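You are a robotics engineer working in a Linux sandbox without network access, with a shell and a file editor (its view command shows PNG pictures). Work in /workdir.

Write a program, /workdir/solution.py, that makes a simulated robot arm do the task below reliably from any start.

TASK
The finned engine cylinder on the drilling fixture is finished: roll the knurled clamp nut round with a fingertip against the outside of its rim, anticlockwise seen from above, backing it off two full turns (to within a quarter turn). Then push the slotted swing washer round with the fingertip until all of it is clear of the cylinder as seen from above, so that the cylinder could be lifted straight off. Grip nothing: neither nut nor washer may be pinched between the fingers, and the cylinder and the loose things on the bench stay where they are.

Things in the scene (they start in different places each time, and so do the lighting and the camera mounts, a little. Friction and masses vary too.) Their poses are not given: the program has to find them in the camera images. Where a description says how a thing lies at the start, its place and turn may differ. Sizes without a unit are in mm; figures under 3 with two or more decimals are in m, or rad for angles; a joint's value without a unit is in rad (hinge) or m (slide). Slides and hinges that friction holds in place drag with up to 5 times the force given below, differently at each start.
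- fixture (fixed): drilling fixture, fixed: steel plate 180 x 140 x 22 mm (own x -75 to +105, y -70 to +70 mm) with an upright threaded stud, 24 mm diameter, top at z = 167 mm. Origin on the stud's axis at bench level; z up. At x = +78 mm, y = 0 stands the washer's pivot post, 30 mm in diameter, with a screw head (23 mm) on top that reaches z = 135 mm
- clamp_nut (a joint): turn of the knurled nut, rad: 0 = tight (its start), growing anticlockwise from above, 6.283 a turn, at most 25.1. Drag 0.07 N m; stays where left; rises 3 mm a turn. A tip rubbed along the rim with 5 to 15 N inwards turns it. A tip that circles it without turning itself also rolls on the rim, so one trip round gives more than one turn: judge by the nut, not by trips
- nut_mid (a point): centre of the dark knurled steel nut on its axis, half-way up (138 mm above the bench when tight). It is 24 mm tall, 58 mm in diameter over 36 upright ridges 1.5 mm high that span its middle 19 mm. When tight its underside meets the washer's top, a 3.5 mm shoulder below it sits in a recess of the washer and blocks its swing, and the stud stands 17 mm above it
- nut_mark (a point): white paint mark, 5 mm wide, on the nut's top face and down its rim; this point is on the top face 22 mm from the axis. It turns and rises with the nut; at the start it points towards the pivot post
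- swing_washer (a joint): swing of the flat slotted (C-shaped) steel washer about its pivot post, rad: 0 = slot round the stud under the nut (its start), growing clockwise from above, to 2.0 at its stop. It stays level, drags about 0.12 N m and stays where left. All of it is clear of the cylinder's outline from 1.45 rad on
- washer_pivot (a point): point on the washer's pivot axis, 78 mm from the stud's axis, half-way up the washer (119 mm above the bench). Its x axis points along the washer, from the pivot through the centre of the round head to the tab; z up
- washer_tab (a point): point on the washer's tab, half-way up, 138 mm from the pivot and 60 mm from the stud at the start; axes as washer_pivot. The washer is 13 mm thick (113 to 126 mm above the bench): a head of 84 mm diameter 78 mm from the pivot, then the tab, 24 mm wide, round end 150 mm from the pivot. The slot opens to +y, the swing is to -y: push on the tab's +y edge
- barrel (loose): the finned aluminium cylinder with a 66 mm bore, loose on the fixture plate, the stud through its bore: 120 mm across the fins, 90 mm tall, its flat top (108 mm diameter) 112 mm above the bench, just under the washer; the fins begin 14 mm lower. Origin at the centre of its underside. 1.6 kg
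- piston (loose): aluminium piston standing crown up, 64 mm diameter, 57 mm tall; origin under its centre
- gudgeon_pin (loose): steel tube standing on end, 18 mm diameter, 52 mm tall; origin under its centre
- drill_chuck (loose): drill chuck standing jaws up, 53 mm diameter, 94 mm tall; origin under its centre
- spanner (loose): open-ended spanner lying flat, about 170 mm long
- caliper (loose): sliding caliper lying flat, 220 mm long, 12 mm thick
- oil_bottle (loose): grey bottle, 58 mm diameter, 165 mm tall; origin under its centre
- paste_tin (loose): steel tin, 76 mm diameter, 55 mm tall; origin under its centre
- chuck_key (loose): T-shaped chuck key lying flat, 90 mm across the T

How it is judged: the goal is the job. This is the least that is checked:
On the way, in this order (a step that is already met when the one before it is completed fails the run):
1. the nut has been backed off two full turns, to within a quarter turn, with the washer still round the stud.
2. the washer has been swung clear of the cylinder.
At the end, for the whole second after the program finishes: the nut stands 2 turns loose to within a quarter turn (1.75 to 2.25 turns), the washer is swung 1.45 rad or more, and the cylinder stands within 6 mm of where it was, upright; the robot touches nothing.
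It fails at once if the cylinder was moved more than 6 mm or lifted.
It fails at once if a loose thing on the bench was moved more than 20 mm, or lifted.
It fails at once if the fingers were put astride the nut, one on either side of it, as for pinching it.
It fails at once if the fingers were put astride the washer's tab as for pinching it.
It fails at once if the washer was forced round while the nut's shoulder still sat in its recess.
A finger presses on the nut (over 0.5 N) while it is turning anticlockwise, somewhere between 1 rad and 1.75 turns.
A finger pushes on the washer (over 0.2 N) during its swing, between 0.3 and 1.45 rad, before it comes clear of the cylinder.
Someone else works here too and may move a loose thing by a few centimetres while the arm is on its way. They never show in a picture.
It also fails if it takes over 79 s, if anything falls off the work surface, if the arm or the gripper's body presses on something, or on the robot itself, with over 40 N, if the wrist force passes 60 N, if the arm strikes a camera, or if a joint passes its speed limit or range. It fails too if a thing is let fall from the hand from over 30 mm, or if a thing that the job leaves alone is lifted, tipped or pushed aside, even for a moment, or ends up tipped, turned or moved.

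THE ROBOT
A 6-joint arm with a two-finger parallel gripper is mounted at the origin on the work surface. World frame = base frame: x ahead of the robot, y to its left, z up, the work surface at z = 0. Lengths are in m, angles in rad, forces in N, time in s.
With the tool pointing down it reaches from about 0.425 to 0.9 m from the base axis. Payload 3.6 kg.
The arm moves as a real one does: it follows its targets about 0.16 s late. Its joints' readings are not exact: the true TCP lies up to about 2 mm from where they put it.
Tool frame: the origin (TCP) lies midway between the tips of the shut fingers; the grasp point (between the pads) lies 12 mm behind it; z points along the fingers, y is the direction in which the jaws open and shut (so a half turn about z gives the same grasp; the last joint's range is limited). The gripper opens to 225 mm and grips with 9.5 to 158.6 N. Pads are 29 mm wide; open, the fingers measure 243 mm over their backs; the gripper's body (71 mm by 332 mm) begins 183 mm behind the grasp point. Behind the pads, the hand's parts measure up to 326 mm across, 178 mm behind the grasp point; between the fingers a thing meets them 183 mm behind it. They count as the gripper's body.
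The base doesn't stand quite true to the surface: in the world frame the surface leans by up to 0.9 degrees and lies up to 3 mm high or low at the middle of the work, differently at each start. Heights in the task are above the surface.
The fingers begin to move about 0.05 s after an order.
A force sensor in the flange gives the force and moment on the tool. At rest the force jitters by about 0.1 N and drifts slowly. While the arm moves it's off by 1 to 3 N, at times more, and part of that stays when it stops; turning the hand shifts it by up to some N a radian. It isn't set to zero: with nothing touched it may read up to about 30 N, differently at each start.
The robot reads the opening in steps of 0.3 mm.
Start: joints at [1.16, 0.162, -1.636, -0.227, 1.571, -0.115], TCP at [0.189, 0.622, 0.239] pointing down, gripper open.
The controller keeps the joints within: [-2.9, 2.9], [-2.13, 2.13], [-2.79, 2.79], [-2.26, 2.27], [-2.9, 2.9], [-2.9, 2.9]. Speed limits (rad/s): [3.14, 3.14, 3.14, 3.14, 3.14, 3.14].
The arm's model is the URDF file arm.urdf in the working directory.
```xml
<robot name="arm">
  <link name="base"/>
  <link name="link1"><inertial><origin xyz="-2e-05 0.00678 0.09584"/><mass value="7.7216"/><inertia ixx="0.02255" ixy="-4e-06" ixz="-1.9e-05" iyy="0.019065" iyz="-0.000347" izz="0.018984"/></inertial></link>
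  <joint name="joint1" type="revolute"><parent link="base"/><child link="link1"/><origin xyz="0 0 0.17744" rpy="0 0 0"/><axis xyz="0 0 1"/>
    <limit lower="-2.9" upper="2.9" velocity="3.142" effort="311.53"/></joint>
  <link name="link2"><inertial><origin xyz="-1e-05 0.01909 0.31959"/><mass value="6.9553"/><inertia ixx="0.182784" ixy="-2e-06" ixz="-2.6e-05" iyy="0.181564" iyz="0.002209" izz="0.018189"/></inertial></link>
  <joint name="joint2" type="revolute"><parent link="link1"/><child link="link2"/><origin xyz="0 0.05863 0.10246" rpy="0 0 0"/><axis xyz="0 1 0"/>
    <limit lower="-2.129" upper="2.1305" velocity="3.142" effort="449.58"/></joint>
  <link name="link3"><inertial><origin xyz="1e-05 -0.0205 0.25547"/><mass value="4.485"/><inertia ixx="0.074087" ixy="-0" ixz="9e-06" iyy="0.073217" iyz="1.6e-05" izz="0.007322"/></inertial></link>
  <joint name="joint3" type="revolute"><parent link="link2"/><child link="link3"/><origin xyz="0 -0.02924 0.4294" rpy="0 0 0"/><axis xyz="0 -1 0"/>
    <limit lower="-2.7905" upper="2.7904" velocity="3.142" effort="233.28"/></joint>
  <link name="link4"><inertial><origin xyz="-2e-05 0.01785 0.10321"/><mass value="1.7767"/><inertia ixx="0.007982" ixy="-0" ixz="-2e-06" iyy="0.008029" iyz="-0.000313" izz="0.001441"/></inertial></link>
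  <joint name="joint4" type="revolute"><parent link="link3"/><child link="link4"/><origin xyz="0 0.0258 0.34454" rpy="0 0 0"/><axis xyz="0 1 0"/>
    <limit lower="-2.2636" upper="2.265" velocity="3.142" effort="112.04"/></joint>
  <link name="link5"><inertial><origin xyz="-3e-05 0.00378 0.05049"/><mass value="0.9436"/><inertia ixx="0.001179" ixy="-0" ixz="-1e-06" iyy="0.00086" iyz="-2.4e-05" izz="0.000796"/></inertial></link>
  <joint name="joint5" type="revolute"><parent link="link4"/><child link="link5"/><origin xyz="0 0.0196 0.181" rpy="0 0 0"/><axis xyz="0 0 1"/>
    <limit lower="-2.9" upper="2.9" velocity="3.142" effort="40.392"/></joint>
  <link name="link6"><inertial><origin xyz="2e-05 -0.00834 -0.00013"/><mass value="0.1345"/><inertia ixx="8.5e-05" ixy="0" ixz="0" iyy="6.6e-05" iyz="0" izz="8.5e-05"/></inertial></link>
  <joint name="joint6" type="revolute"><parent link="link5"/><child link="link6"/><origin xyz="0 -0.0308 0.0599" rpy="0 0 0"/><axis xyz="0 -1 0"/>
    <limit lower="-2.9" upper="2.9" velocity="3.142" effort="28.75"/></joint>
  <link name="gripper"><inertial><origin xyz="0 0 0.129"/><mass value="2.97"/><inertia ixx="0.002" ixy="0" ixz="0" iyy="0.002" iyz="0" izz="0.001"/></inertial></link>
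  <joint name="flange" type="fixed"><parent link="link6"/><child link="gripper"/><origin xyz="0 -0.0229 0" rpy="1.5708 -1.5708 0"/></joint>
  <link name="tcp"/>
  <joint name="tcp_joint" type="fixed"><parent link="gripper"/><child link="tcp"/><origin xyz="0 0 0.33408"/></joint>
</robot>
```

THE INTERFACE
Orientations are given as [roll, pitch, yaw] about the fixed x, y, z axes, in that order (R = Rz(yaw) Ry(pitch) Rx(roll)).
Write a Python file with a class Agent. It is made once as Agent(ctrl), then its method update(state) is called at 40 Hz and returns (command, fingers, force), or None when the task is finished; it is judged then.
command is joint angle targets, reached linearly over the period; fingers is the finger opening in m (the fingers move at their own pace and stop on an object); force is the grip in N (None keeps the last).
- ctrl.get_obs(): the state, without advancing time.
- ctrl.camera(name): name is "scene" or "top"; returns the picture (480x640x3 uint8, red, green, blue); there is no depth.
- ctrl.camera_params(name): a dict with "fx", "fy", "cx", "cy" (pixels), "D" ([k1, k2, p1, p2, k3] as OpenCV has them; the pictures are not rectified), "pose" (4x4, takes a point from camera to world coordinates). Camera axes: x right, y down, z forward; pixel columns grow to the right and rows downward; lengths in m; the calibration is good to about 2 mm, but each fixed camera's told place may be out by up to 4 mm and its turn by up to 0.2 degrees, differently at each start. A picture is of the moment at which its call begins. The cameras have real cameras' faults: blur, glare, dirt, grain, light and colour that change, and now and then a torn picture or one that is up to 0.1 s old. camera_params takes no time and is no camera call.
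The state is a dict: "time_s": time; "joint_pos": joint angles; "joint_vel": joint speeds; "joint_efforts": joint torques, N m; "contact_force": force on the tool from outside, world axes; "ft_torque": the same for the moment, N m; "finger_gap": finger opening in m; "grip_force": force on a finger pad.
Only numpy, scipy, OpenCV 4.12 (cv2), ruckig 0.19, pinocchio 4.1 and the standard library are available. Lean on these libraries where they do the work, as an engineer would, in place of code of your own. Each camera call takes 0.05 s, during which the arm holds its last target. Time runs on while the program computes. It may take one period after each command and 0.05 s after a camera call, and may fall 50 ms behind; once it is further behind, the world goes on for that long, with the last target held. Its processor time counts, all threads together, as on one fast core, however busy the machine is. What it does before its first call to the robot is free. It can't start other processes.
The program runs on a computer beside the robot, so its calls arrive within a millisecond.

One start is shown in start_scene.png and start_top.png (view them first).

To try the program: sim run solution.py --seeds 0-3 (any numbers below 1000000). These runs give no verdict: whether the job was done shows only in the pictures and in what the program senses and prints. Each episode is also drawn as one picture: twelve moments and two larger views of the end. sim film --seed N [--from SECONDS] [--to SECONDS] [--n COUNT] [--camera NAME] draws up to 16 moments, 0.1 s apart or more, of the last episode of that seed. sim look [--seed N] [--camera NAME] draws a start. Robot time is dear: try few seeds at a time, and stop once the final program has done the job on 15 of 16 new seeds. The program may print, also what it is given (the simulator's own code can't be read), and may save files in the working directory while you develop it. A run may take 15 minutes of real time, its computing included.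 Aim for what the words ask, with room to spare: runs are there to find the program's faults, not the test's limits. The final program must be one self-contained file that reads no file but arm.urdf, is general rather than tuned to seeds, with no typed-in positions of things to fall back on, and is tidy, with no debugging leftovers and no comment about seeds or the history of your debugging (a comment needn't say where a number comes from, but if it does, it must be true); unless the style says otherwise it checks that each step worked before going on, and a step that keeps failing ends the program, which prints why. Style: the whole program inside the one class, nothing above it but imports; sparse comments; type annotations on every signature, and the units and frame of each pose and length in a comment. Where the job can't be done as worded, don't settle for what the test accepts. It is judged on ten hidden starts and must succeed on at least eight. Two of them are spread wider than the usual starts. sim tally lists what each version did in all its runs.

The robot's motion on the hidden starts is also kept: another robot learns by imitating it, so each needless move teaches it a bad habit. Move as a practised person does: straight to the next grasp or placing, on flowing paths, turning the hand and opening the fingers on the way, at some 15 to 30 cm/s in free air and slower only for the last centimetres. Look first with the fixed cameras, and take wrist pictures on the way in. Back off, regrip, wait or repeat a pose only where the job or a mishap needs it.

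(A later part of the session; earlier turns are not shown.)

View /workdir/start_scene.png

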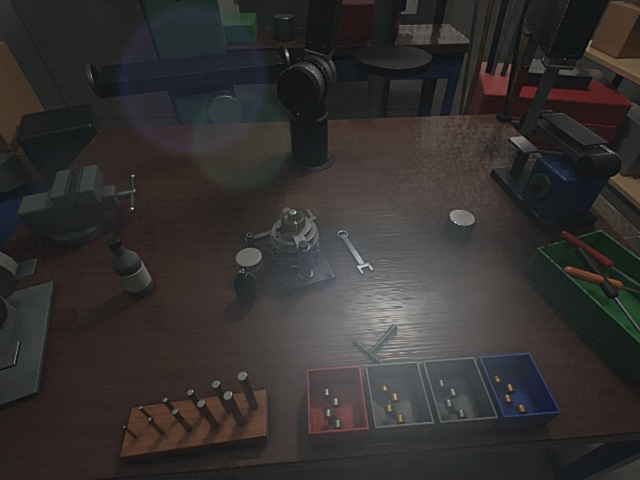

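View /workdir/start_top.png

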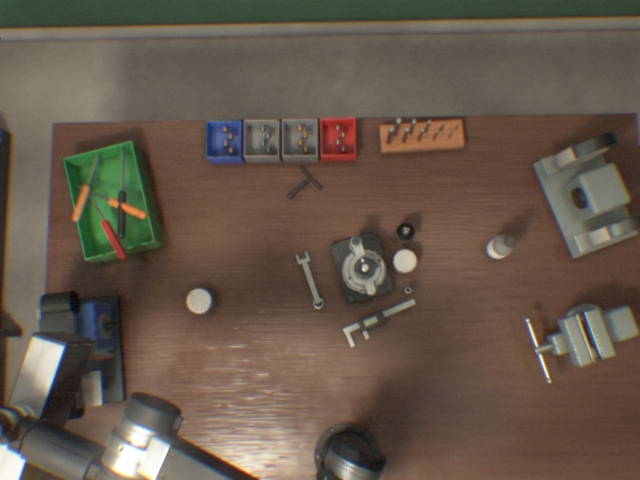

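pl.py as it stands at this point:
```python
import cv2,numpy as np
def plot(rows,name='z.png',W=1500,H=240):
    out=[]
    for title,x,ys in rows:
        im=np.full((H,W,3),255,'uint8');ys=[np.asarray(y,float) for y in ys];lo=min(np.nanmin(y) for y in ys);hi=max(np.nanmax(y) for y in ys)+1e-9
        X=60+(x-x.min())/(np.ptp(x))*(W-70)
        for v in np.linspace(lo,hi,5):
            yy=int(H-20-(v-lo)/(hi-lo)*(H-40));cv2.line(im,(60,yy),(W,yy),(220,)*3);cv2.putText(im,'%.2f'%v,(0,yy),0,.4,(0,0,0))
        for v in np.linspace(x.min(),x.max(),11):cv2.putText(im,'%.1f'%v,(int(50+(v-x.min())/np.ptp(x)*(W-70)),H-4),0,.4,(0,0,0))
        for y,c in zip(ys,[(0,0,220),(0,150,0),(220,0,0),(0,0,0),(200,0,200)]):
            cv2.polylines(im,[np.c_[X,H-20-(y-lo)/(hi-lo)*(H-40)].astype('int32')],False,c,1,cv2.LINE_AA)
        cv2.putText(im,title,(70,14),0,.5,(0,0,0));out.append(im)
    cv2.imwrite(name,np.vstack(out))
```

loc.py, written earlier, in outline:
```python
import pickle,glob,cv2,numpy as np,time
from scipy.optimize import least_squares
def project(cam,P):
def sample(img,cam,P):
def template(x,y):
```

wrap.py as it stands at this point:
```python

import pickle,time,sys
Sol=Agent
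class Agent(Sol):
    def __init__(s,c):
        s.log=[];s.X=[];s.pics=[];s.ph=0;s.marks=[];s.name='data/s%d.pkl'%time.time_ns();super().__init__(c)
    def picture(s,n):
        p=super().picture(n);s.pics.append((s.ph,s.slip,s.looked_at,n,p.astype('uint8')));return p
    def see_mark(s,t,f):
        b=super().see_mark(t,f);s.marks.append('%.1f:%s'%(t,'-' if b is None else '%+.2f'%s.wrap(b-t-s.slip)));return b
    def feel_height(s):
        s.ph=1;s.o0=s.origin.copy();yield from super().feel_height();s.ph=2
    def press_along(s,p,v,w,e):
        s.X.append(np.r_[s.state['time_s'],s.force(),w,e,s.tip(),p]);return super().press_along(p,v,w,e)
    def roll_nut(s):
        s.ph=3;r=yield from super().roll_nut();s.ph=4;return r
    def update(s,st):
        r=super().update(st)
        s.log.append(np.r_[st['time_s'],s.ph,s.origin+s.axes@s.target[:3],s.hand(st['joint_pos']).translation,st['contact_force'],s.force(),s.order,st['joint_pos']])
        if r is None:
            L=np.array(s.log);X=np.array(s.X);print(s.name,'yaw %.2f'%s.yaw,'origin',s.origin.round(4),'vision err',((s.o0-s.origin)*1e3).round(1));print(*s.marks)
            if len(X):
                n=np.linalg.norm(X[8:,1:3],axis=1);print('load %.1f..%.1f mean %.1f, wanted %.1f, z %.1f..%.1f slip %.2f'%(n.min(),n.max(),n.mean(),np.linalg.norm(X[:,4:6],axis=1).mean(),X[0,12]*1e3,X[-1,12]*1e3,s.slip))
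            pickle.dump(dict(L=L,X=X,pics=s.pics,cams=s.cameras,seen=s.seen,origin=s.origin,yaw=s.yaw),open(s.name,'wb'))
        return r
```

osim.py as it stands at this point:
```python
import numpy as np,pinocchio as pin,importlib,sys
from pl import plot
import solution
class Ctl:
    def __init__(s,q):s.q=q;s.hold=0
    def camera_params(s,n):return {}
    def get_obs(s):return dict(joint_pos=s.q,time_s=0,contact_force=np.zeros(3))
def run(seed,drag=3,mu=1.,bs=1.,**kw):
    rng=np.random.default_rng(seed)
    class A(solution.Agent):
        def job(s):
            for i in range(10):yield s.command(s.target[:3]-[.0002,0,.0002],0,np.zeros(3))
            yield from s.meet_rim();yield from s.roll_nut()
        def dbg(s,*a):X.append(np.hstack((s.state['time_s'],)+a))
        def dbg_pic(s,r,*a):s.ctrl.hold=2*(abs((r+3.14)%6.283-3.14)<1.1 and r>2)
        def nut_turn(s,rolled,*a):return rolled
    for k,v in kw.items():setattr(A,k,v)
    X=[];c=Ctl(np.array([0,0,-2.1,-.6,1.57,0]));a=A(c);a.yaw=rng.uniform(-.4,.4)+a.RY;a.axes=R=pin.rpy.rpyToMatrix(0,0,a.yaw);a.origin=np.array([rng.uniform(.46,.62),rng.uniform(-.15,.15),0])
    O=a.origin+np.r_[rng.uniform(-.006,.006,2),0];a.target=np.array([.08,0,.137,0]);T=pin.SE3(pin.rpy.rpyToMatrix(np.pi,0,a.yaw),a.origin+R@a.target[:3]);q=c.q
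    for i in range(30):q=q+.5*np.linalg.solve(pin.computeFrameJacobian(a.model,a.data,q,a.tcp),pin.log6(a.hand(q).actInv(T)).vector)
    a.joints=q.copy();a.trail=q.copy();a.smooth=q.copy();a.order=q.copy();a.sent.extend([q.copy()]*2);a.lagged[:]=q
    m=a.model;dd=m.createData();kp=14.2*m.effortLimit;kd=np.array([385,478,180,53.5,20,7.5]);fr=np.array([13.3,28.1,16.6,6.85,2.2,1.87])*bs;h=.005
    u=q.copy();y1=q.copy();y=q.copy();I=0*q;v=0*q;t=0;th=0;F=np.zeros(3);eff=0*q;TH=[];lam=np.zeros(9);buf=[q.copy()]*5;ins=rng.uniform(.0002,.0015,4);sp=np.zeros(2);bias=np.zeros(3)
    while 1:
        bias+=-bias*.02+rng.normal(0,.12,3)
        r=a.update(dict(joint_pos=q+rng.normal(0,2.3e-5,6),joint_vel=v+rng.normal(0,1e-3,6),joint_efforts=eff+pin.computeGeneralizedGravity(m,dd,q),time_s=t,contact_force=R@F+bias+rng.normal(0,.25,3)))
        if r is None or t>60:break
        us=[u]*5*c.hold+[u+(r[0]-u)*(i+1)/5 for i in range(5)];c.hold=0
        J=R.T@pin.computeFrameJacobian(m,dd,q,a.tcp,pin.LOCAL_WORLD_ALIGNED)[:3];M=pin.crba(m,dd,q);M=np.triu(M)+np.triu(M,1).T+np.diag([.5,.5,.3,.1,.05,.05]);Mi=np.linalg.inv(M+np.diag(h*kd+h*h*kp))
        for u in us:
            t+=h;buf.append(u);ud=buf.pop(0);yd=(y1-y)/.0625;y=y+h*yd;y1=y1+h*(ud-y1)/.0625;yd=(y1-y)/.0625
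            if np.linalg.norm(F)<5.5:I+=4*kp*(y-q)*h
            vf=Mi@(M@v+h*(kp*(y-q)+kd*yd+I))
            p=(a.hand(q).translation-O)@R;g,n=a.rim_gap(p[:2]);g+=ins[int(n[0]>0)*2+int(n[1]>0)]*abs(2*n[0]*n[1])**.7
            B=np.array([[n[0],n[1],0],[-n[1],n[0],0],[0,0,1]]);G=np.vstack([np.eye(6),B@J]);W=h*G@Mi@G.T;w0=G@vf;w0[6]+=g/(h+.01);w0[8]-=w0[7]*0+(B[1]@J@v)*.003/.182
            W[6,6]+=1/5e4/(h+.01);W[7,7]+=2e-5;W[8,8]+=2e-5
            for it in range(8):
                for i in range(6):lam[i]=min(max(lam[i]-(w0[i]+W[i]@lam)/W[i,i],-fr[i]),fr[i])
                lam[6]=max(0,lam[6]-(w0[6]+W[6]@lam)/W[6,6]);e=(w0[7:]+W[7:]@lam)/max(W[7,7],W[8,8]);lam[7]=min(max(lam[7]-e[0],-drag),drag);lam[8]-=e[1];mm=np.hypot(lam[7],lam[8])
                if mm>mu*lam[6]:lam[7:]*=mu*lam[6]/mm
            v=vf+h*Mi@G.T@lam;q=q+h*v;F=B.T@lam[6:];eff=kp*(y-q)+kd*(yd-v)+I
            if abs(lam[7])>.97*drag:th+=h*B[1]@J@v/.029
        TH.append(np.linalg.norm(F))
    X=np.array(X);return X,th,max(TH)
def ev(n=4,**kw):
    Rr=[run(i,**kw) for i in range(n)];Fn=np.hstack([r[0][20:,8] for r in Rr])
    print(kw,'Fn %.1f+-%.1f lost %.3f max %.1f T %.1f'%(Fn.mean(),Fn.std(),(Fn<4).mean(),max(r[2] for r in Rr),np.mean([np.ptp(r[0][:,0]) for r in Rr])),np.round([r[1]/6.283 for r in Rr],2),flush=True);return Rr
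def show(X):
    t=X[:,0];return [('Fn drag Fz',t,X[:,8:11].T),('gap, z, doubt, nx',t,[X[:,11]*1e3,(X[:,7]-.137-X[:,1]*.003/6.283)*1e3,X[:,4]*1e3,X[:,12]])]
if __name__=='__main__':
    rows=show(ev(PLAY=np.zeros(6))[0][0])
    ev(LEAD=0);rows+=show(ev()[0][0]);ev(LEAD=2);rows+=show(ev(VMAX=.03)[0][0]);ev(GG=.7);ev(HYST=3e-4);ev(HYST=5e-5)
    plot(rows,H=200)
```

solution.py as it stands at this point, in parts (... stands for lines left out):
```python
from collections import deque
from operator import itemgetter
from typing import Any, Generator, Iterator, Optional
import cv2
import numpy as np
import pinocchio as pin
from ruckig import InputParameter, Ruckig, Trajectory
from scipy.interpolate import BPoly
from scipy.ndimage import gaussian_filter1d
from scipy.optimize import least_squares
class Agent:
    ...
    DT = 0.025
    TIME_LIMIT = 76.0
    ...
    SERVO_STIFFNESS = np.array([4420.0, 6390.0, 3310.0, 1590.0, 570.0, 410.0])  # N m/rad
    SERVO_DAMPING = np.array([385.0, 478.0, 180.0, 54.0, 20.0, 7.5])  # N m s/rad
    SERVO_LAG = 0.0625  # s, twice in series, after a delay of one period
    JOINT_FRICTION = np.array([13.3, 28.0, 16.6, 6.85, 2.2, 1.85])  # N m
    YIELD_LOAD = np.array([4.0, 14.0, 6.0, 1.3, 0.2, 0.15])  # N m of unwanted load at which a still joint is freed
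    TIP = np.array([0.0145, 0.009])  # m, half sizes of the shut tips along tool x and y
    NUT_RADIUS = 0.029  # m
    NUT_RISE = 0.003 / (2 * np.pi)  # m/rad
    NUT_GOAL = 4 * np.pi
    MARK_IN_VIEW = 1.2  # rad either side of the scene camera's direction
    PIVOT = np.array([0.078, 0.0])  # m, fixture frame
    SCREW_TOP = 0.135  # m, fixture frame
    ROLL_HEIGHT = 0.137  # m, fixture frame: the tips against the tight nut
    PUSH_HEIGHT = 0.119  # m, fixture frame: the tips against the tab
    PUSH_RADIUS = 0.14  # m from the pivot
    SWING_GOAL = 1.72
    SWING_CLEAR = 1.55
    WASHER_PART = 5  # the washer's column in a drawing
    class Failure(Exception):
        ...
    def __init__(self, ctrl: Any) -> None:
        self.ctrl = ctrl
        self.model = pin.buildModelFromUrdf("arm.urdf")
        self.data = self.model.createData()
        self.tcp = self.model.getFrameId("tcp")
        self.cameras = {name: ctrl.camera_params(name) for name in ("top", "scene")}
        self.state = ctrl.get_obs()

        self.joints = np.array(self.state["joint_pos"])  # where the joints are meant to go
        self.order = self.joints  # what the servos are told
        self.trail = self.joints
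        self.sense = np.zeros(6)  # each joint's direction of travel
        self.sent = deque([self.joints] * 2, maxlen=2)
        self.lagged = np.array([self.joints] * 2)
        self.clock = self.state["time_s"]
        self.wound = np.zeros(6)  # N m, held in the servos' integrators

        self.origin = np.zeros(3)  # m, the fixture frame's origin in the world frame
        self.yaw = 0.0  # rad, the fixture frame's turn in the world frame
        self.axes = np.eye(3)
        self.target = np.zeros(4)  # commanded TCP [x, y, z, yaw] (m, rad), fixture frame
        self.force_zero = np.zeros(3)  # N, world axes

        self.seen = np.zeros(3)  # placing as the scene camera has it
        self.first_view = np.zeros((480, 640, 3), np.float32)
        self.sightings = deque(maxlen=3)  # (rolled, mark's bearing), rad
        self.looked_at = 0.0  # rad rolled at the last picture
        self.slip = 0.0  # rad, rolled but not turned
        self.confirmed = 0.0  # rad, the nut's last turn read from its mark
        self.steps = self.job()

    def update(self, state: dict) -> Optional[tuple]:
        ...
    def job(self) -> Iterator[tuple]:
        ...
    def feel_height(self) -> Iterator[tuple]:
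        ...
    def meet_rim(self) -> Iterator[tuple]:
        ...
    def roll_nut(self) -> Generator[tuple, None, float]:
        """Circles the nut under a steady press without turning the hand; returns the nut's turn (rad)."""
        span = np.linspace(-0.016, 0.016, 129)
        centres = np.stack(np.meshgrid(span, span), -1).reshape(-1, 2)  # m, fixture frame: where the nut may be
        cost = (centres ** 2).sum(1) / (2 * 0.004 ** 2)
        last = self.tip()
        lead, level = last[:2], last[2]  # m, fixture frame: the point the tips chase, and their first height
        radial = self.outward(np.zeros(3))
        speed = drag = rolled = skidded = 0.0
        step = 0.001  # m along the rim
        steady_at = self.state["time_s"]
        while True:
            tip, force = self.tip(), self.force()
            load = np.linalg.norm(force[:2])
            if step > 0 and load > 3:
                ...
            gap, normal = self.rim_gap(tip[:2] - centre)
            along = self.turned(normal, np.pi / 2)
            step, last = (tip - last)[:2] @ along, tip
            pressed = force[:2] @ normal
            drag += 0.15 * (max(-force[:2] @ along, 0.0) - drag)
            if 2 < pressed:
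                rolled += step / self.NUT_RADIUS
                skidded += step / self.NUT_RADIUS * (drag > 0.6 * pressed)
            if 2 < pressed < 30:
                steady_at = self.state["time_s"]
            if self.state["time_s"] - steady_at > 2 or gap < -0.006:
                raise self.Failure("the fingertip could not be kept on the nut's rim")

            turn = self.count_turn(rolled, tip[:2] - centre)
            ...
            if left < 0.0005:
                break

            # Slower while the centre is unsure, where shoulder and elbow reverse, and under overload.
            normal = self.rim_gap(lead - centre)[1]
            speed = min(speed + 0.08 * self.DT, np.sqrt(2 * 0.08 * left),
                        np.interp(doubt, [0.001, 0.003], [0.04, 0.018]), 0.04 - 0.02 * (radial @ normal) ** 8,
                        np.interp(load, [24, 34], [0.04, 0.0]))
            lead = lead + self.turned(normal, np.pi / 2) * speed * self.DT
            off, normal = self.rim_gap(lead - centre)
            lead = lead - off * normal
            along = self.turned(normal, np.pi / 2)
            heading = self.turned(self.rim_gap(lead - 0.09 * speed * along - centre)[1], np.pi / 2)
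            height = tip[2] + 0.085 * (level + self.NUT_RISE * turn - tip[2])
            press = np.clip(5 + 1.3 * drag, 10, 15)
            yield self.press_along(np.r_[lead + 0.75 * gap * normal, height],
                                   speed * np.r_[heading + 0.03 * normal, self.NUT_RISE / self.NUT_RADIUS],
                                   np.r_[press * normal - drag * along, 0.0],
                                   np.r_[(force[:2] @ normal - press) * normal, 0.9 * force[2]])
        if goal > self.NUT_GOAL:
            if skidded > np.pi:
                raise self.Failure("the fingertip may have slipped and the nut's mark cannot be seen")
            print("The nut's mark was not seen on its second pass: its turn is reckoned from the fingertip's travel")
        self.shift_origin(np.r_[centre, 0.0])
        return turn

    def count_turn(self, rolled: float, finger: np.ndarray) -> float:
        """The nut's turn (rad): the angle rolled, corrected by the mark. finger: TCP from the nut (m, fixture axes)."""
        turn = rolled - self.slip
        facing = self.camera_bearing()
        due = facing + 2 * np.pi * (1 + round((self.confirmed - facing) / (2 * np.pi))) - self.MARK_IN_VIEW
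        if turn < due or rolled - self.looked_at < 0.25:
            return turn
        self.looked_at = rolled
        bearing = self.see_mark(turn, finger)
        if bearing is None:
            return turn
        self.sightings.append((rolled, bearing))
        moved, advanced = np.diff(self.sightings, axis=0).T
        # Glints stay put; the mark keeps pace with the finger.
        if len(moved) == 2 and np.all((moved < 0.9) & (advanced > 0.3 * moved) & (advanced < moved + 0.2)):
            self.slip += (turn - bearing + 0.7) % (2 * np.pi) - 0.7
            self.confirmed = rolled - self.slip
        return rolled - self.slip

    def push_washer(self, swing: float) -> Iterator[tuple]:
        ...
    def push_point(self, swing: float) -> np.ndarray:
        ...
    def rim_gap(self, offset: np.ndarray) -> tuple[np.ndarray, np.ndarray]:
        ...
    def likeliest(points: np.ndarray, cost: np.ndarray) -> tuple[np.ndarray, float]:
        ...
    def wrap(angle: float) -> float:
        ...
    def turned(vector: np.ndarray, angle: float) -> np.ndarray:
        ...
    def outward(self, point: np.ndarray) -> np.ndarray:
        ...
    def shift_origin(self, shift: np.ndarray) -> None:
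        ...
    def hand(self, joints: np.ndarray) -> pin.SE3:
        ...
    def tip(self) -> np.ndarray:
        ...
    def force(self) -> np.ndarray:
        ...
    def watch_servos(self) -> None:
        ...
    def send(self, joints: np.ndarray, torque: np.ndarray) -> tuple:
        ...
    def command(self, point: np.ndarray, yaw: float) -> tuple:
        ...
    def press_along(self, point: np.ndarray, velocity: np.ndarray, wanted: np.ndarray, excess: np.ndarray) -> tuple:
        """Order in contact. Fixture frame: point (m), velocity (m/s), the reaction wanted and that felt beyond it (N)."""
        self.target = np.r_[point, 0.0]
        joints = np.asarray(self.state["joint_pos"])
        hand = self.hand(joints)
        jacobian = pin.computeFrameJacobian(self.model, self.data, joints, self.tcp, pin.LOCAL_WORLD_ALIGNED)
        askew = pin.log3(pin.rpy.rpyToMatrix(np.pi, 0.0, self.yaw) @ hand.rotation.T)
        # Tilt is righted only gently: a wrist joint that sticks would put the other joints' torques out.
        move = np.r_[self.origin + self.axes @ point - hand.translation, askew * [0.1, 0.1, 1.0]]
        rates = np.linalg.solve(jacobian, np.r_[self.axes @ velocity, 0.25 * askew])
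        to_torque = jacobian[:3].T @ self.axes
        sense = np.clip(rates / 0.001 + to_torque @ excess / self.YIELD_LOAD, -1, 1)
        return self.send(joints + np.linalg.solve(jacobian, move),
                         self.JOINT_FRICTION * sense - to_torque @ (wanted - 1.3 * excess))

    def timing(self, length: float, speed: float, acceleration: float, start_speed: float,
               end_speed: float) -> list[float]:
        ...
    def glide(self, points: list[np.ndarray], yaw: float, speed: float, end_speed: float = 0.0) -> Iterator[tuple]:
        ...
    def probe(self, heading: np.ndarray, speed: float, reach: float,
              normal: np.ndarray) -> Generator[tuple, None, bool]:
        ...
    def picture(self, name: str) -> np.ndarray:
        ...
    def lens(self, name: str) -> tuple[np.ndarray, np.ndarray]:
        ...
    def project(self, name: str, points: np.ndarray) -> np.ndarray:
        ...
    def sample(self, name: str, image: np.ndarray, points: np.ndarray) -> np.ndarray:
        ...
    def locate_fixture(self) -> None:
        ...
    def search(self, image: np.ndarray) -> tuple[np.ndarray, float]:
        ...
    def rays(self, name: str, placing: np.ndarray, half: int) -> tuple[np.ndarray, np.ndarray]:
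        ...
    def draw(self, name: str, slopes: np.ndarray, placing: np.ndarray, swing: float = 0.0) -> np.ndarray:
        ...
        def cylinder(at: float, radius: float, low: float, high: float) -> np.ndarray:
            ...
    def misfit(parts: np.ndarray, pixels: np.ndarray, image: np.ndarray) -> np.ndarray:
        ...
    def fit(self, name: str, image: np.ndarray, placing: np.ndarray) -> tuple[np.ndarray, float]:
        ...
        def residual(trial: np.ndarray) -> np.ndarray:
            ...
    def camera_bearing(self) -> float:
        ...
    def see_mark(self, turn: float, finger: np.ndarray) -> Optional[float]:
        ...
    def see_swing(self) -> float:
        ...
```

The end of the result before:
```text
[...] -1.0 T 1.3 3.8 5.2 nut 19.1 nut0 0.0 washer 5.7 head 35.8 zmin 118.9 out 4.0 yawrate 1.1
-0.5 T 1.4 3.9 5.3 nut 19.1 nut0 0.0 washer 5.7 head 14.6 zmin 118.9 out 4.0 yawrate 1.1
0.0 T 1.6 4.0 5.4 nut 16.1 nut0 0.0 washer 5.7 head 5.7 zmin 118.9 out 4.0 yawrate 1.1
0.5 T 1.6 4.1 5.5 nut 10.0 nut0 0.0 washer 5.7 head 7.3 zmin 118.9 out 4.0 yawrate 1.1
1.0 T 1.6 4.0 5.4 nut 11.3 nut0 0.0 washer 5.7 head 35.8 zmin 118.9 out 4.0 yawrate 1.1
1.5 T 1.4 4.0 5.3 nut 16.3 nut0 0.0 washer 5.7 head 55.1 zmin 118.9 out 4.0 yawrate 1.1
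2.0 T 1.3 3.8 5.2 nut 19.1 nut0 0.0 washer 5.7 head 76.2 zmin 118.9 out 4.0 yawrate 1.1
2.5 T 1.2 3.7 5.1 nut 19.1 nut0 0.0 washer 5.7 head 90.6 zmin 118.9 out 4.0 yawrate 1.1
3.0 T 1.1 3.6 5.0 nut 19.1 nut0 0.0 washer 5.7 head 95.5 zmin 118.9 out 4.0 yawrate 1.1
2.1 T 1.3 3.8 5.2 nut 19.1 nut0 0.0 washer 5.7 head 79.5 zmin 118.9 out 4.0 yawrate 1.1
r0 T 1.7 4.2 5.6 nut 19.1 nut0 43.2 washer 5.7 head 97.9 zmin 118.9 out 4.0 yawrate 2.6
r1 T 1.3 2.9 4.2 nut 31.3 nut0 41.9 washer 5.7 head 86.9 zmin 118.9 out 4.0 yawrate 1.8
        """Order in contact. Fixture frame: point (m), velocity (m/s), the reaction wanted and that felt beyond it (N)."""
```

```bash
cd /workdir; python3 - <<'E'
s=open('solution.py').read()
s=s.replace('''"""Order in contact. Fixture frame: point (m), velocity (m/s), the reaction wanted and that felt beyond it (N)."""''','''"""Order in contact. Fixture frame: point (m), velocity (m/s), reaction wanted and felt beyond it (N)."""''')
s=s.replace("speed = drag = rolled = skidded = 0.0","speed = drag = rolled = 0.0").replace("skidded += step / self.NUT_RADIUS * (drag > 0.6 * pressed)","self.skidded += step / self.NUT_RADIUS * (drag > 0.5 * pressed)").replace("if skidded > np.pi:","if self.skidded > np.pi:")
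s=s.replace("        self.slip = 0.0  #","        self.skidded = 0.0  # rad, rolled with the drag near the limit of friction\n        self.slip = 0.0  #")
s=s.replace('''        if len(moved) == 2 and np.all((moved < 0.9) & (advanced > 0.3 * moved) & (advanced < moved + 0.2)):
            self.slip += (turn - bearing + 0.7) % (2 * np.pi) - 0.7
''','''        in_step = len(moved) == 2 and np.all((moved < 0.9) & (advanced > 0.3 * moved) & (advanced < moved + 0.2))
        slip = self.slip + (turn - bearing + 0.7) % (2 * np.pi) - 0.7
        if in_step and slip < 1.0 + self.skidded:
            self.slip = slip
''')
open('solution.py','w').write(s)
s=open('wrap.py').read().replace("slip %.2f'%","slip %.2f skid %.2f'%").replace("X[-1,12]*1e3,s.slip)","X[-1,12]*1e3,s.slip,s.skidded)");open('wrap.py','w').write(s)
E
cat solution.py wrap.py > dbg.py; sim run dbg.py --seeds 6-11 | grep -v drawn
```

```text
seed 6: ran (25.91 s, 0.28 s of it while the program computed)
  peaks (forces smoothed over 0.04 s; joint_speed as a share of its limit): {'wrist_N': 14.94, 'joint_speed': 0.41}
  printed:
    Done: nut backed off 1.99 turns, washer swung 1.76 rad
    data/s1799226410754359833.pkl yaw -0.09 origin [6.168e-01 2.280e-02 5.000e-04] vision err [-1.7  0.4 -0.5]
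    5.1:+1.28 5.3:+0.01 5.6:+0.06 5.9:- 6.2:+0.11 11.4:- 11.6:+0.11 11.9:+0.15 12.2:+0.16
    load 5.4..15.5 mean 10.4, wanted 10.4, z 137.8..144.0 slip -0.16 skid 0.09
seed 7: ran (25.0 s, 0.28 s of it while the program computed)
  peaks (forces smoothed over 0.04 s; joint_speed as a share of its limit): {'wrist_N': 14.74, 'joint_speed': 0.39}
  printed:
    Done: nut backed off 1.98 turns, washer swung 1.70 rad
    data/s1799226410773918442.pkl yaw -0.23 origin [0.6155 0.0979 0.003 ] vision err [-1.7  2.5 -3. ]
    5.0:-0.01 5.3:+0.05 5.6:+0.03 11.3:+0.09 11.6:+0.12 11.9:+0.12
    load 4.6..15.4 mean 10.0, wanted 10.5, z 137.9..143.4 slip -0.12 skid 0.12
seed 8: ran (26.28 s, 0.31 s of it while the program computed)
  peaks (forces smoothed over 0.04 s; joint_speed as a share of its limit): {'wrist_N': 16.12, 'joint_speed': 0.43}
  printed:
    Done: nut backed off 1.99 turns, washer swung 1.70 rad
    data/s1799226410737136284.pkl yaw 0.24 origin [ 0.5725  0.0408 -0.0011] vision err [ 3.7 -0.4  1.1]
    4.7:- 5.0:-0.00 5.3:+0.01 5.5:+0.04 11.0:+0.03 11.3:+0.09 11.6:+0.09
    load 6.2..16.1 mean 10.7, wanted 10.5, z 135.9..141.7 slip -0.09 skid 0.00
seed 9: ran (25.78 s, 0.28 s of it while the program computed)
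  peaks (forces smoothed over 0.04 s; joint_speed as a share of its limit): {'wrist_N': 16.42, 'joint_speed': 0.44}
  printed:
    Done: nut backed off 1.99 turns, washer swung 1.70 rad
    data/s1799226410754365963.pkl yaw 0.21 origin [ 0.5085 -0.1418 -0.0006] vision err [2.  3.1 0.6]
    5.1:+0.04 5.3:+0.09 5.6:+0.11 11.4:- 11.6:+0.04 11.9:+0.17 12.2:+0.17
    load 6.3..16.9 mean 10.6, wanted 10.4, z 136.3..142.2 slip -0.17 skid 0.07
seed 10: ran (25.96 s, 0.21 s of it while the program computed)
  peaks (forces smoothed over 0.04 s; joint_speed as a share of its limit): {'wrist_N': 13.35, 'joint_speed': 0.44}
  printed:
    Done: nut backed off 1.99 turns, washer swung 1.70 rad
    data/s1799226437400783395.pkl yaw -0.28 origin [ 0.4732 -0.0967  0.0006] vision err [ 1.3  3.5 -0.6]
    5.5:- 5.8:-0.00 6.0:+0.01 6.3:+0.02 11.8:+0.01 12.0:+0.03 12.3:+0.07
    load 4.3..13.6 mean 10.3, wanted 10.5, z 137.2..143.4 slip -0.07 skid 0.04
seed 11: ran (25.44 s, 0.22 s of it while the program computed)
  peaks (forces smoothed over 0.04 s; joint_speed as a share of its limit): {'wrist_N': 13.33, 'joint_speed': 0.4}
  printed:
    Done: nut backed off 1.99 turns, washer swung 1.70 rad
    data/s1799226438078593055.pkl yaw -0.38 origin [ 0.4902  0.0767 -0.0029] vision err [-2.6 -1.1  2.9]
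    5.3:- 5.6:+0.01 5.9:+0.02 6.1:+0.03 11.6:- 11.9:+0.05 12.2:+0.10 12.4:+0.11
    load 5.3..13.9 mean 10.4, wanted 10.5, z 137.9..142.8 slip -0.11 skid 0.12
6 run
```

```bash
cd /workdir; cat > a12.py <<'E'
from pl import *
from loc import project
import pickle,glob,sys
rows=[];V=[]
for n,f in enumerate(sorted(glob.glob('data/s*'))[-int(sys.argv[1]):]):
    d=pickle.load(open(f,'rb'));L=d['L'];t=L[:,0]
    if n<2:rows+=[('speed',t,[np.linalg.norm(np.gradient(L[:,5:8],t,axis=0),axis=1)]),('z',t,[np.clip(L[:,[4,7][k]]-d['origin'][2],0,.16)*1e3 for k in(0,1)]),('F',t,(L[:,8:11]-L[L[:,1]==2][0,8:11]).T),('order j4, j2 mrad',t,[(L[:,18]-L[0,18])*1e3,np.clip(np.gradient(L[:,15])*1e3,-15,15)])]
    u,v=project(d['cams']['scene'],np.r_[d['seen'][:2],.11]).astype(int)
    for p in(d['pics'][4],d['pics'][-1]):V.append(p[4][v-45:v+75,u-45:u+115,::-1])
plot(rows,H=160)
V+=[V[0]*0]*(-len(V)%4);cv2.imwrite('y.png',cv2.resize(np.vstack([np.hstack(V[i:i+4]) for i in range(0,len(V),4)]),None,fx=2.6,fy=2.6,interpolation=cv2.INTER_CUBIC))
E
python3 a12.py 6
python3 - <<'E'
s=open('/workdir/osim.py').read()
a=s.index("    class A(");b=s.index("    for k,v in kw")
s=s[:a]+'''    class A(solution.Agent):
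        def job(s):
            for i in range(10):yield s.command(s.target[:3]-[.0002,0,.0002],0)
            yield from s.meet_rim();yield from s.roll_nut()
        def press_along(s,p,v,w,e):X.append(np.r_[s.state['time_s'],np.linalg.norm(s.force()),s.slip,s.skidded]);return super().press_along(p,v,w,e)
        def camera_bearing(s):return s.wrap(-s.yaw)
        def see_mark(s,t,f):
            s.ctrl.hold=2;b=s.wrap(th-s.camera_bearing());ne,si=s.turned(f,-s.camera_bearing())
            return b+s.camera_bearing() if abs(b)<1.15 and not(ne>0 and abs(.029*np.sin(b)-si)<.022) else None
'''+s[b:]
s=s.replace("+a.RY","").replace("K=29*","K=1*")
s=s[:s.index("def ev(")]+'''
def f(a):
    X,th,mx=run(a[0],drag=a[1],mu=a[2],bs=a[3]);return a,'turns %.2f max %.0f T %.0f slip %.1f skid %.1f'%(th/6.283,mx,X[-1,0],X[-1,2],X[-1,3])
if __name__=='__main__':
    from multiprocessing import Pool
    for r in Pool(4).imap(f,[(i,d,m,b) for d,m,b in[(12,1.2,1),(12,.9,1),(12,.7,1),(8,.7,1),(5,.55,1),(3,1,.8),(3,1,1.2)] for i in range(3)]):print(*r)
'''
open('/workdir/osim2.py','w').write(s)
E
sed -i 's/np.clip(5 + 1.3 \* drag, 10, 15)/np.clip(5 + 1.4 * drag, 10, 20)/; s/np.interp(load, \[24, 34\]/np.interp(load, [27, 37]/' solution.py; OMP_NUM_THREADS=1 python3 osim2.py
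```

View /workdir/z.png

View /workdir/y.png

```text
The nut's mark was not seen on its second pass: its turn is reckoned from the fingertip's travel
(0, 12, 1.2, 1) turns 1.99 max 31 T 15 slip 0.0 skid 11.1
(1, 12, 1.2, 1) turns 1.99 max 33 T 14 slip -0.0 skid 11.6
(2, 12, 1.2, 1) turns 1.97 max 29 T 15 slip 0.1 skid 11.1
(0, 12, 0.9, 1) turns 1.99 max 30 T 15 slip 0.0 skid 11.1
(1, 12, 0.9, 1) turns 1.99 max 33 T 14 slip 0.1 skid 11.6
(2, 12, 0.9, 1) turns 1.97 max 29 T 15 slip 0.2 skid 11.2
(0, 12, 0.7, 1) turns 1.99 max 31 T 15 slip 0.4 skid 11.5
(1, 12, 0.7, 1) turns 1.99 max 34 T 14 slip 0.4 skid 11.8
(2, 12, 0.7, 1) turns 1.99 max 30 T 16 slip 0.9 skid 11.9
(0, 8, 0.7, 1) turns 1.99 max 29 T 15 slip 0.6 skid 5.9
(1, 8, 0.7, 1) turns 1.99 max 26 T 14 slip 0.2 skid 5.1
(2, 8, 0.7, 1) turns 1.97 max 24 T 15 slip 0.6 skid 4.7
(0, 5, 0.55, 1) turns 1.73 max 23 T 16 slip 0.2 skid 1.1
(1, 5, 0.55, 1) turns 1.89 max 18 T 15 slip 0.7 skid 0.6
(2, 5, 0.55, 1) turns 1.98 max 18 T 16 slip 1.0 skid 1.4
(0, 3, 1, 0.8) turns 1.99 max 20 T 15 slip 0.2 skid 0.5
(1, 3, 1, 0.8) turns 1.99 max 20 T 14 slip -0.0 skid 0.2
(2, 3, 1, 0.8) turns 1.97 max 20 T 15 slip 0.4 skid 0.9
(0, 3, 1, 1.2) turns 1.98 max 20 T 15 slip 0.3 skid 0.5
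(1, 3, 1, 1.2) turns 1.98 max 26 T 14 slip 0.2 skid 0.8
(2, 3, 1, 1.2) turns 1.98 max 17 T 15 slip 0.2 skid 0.5
```

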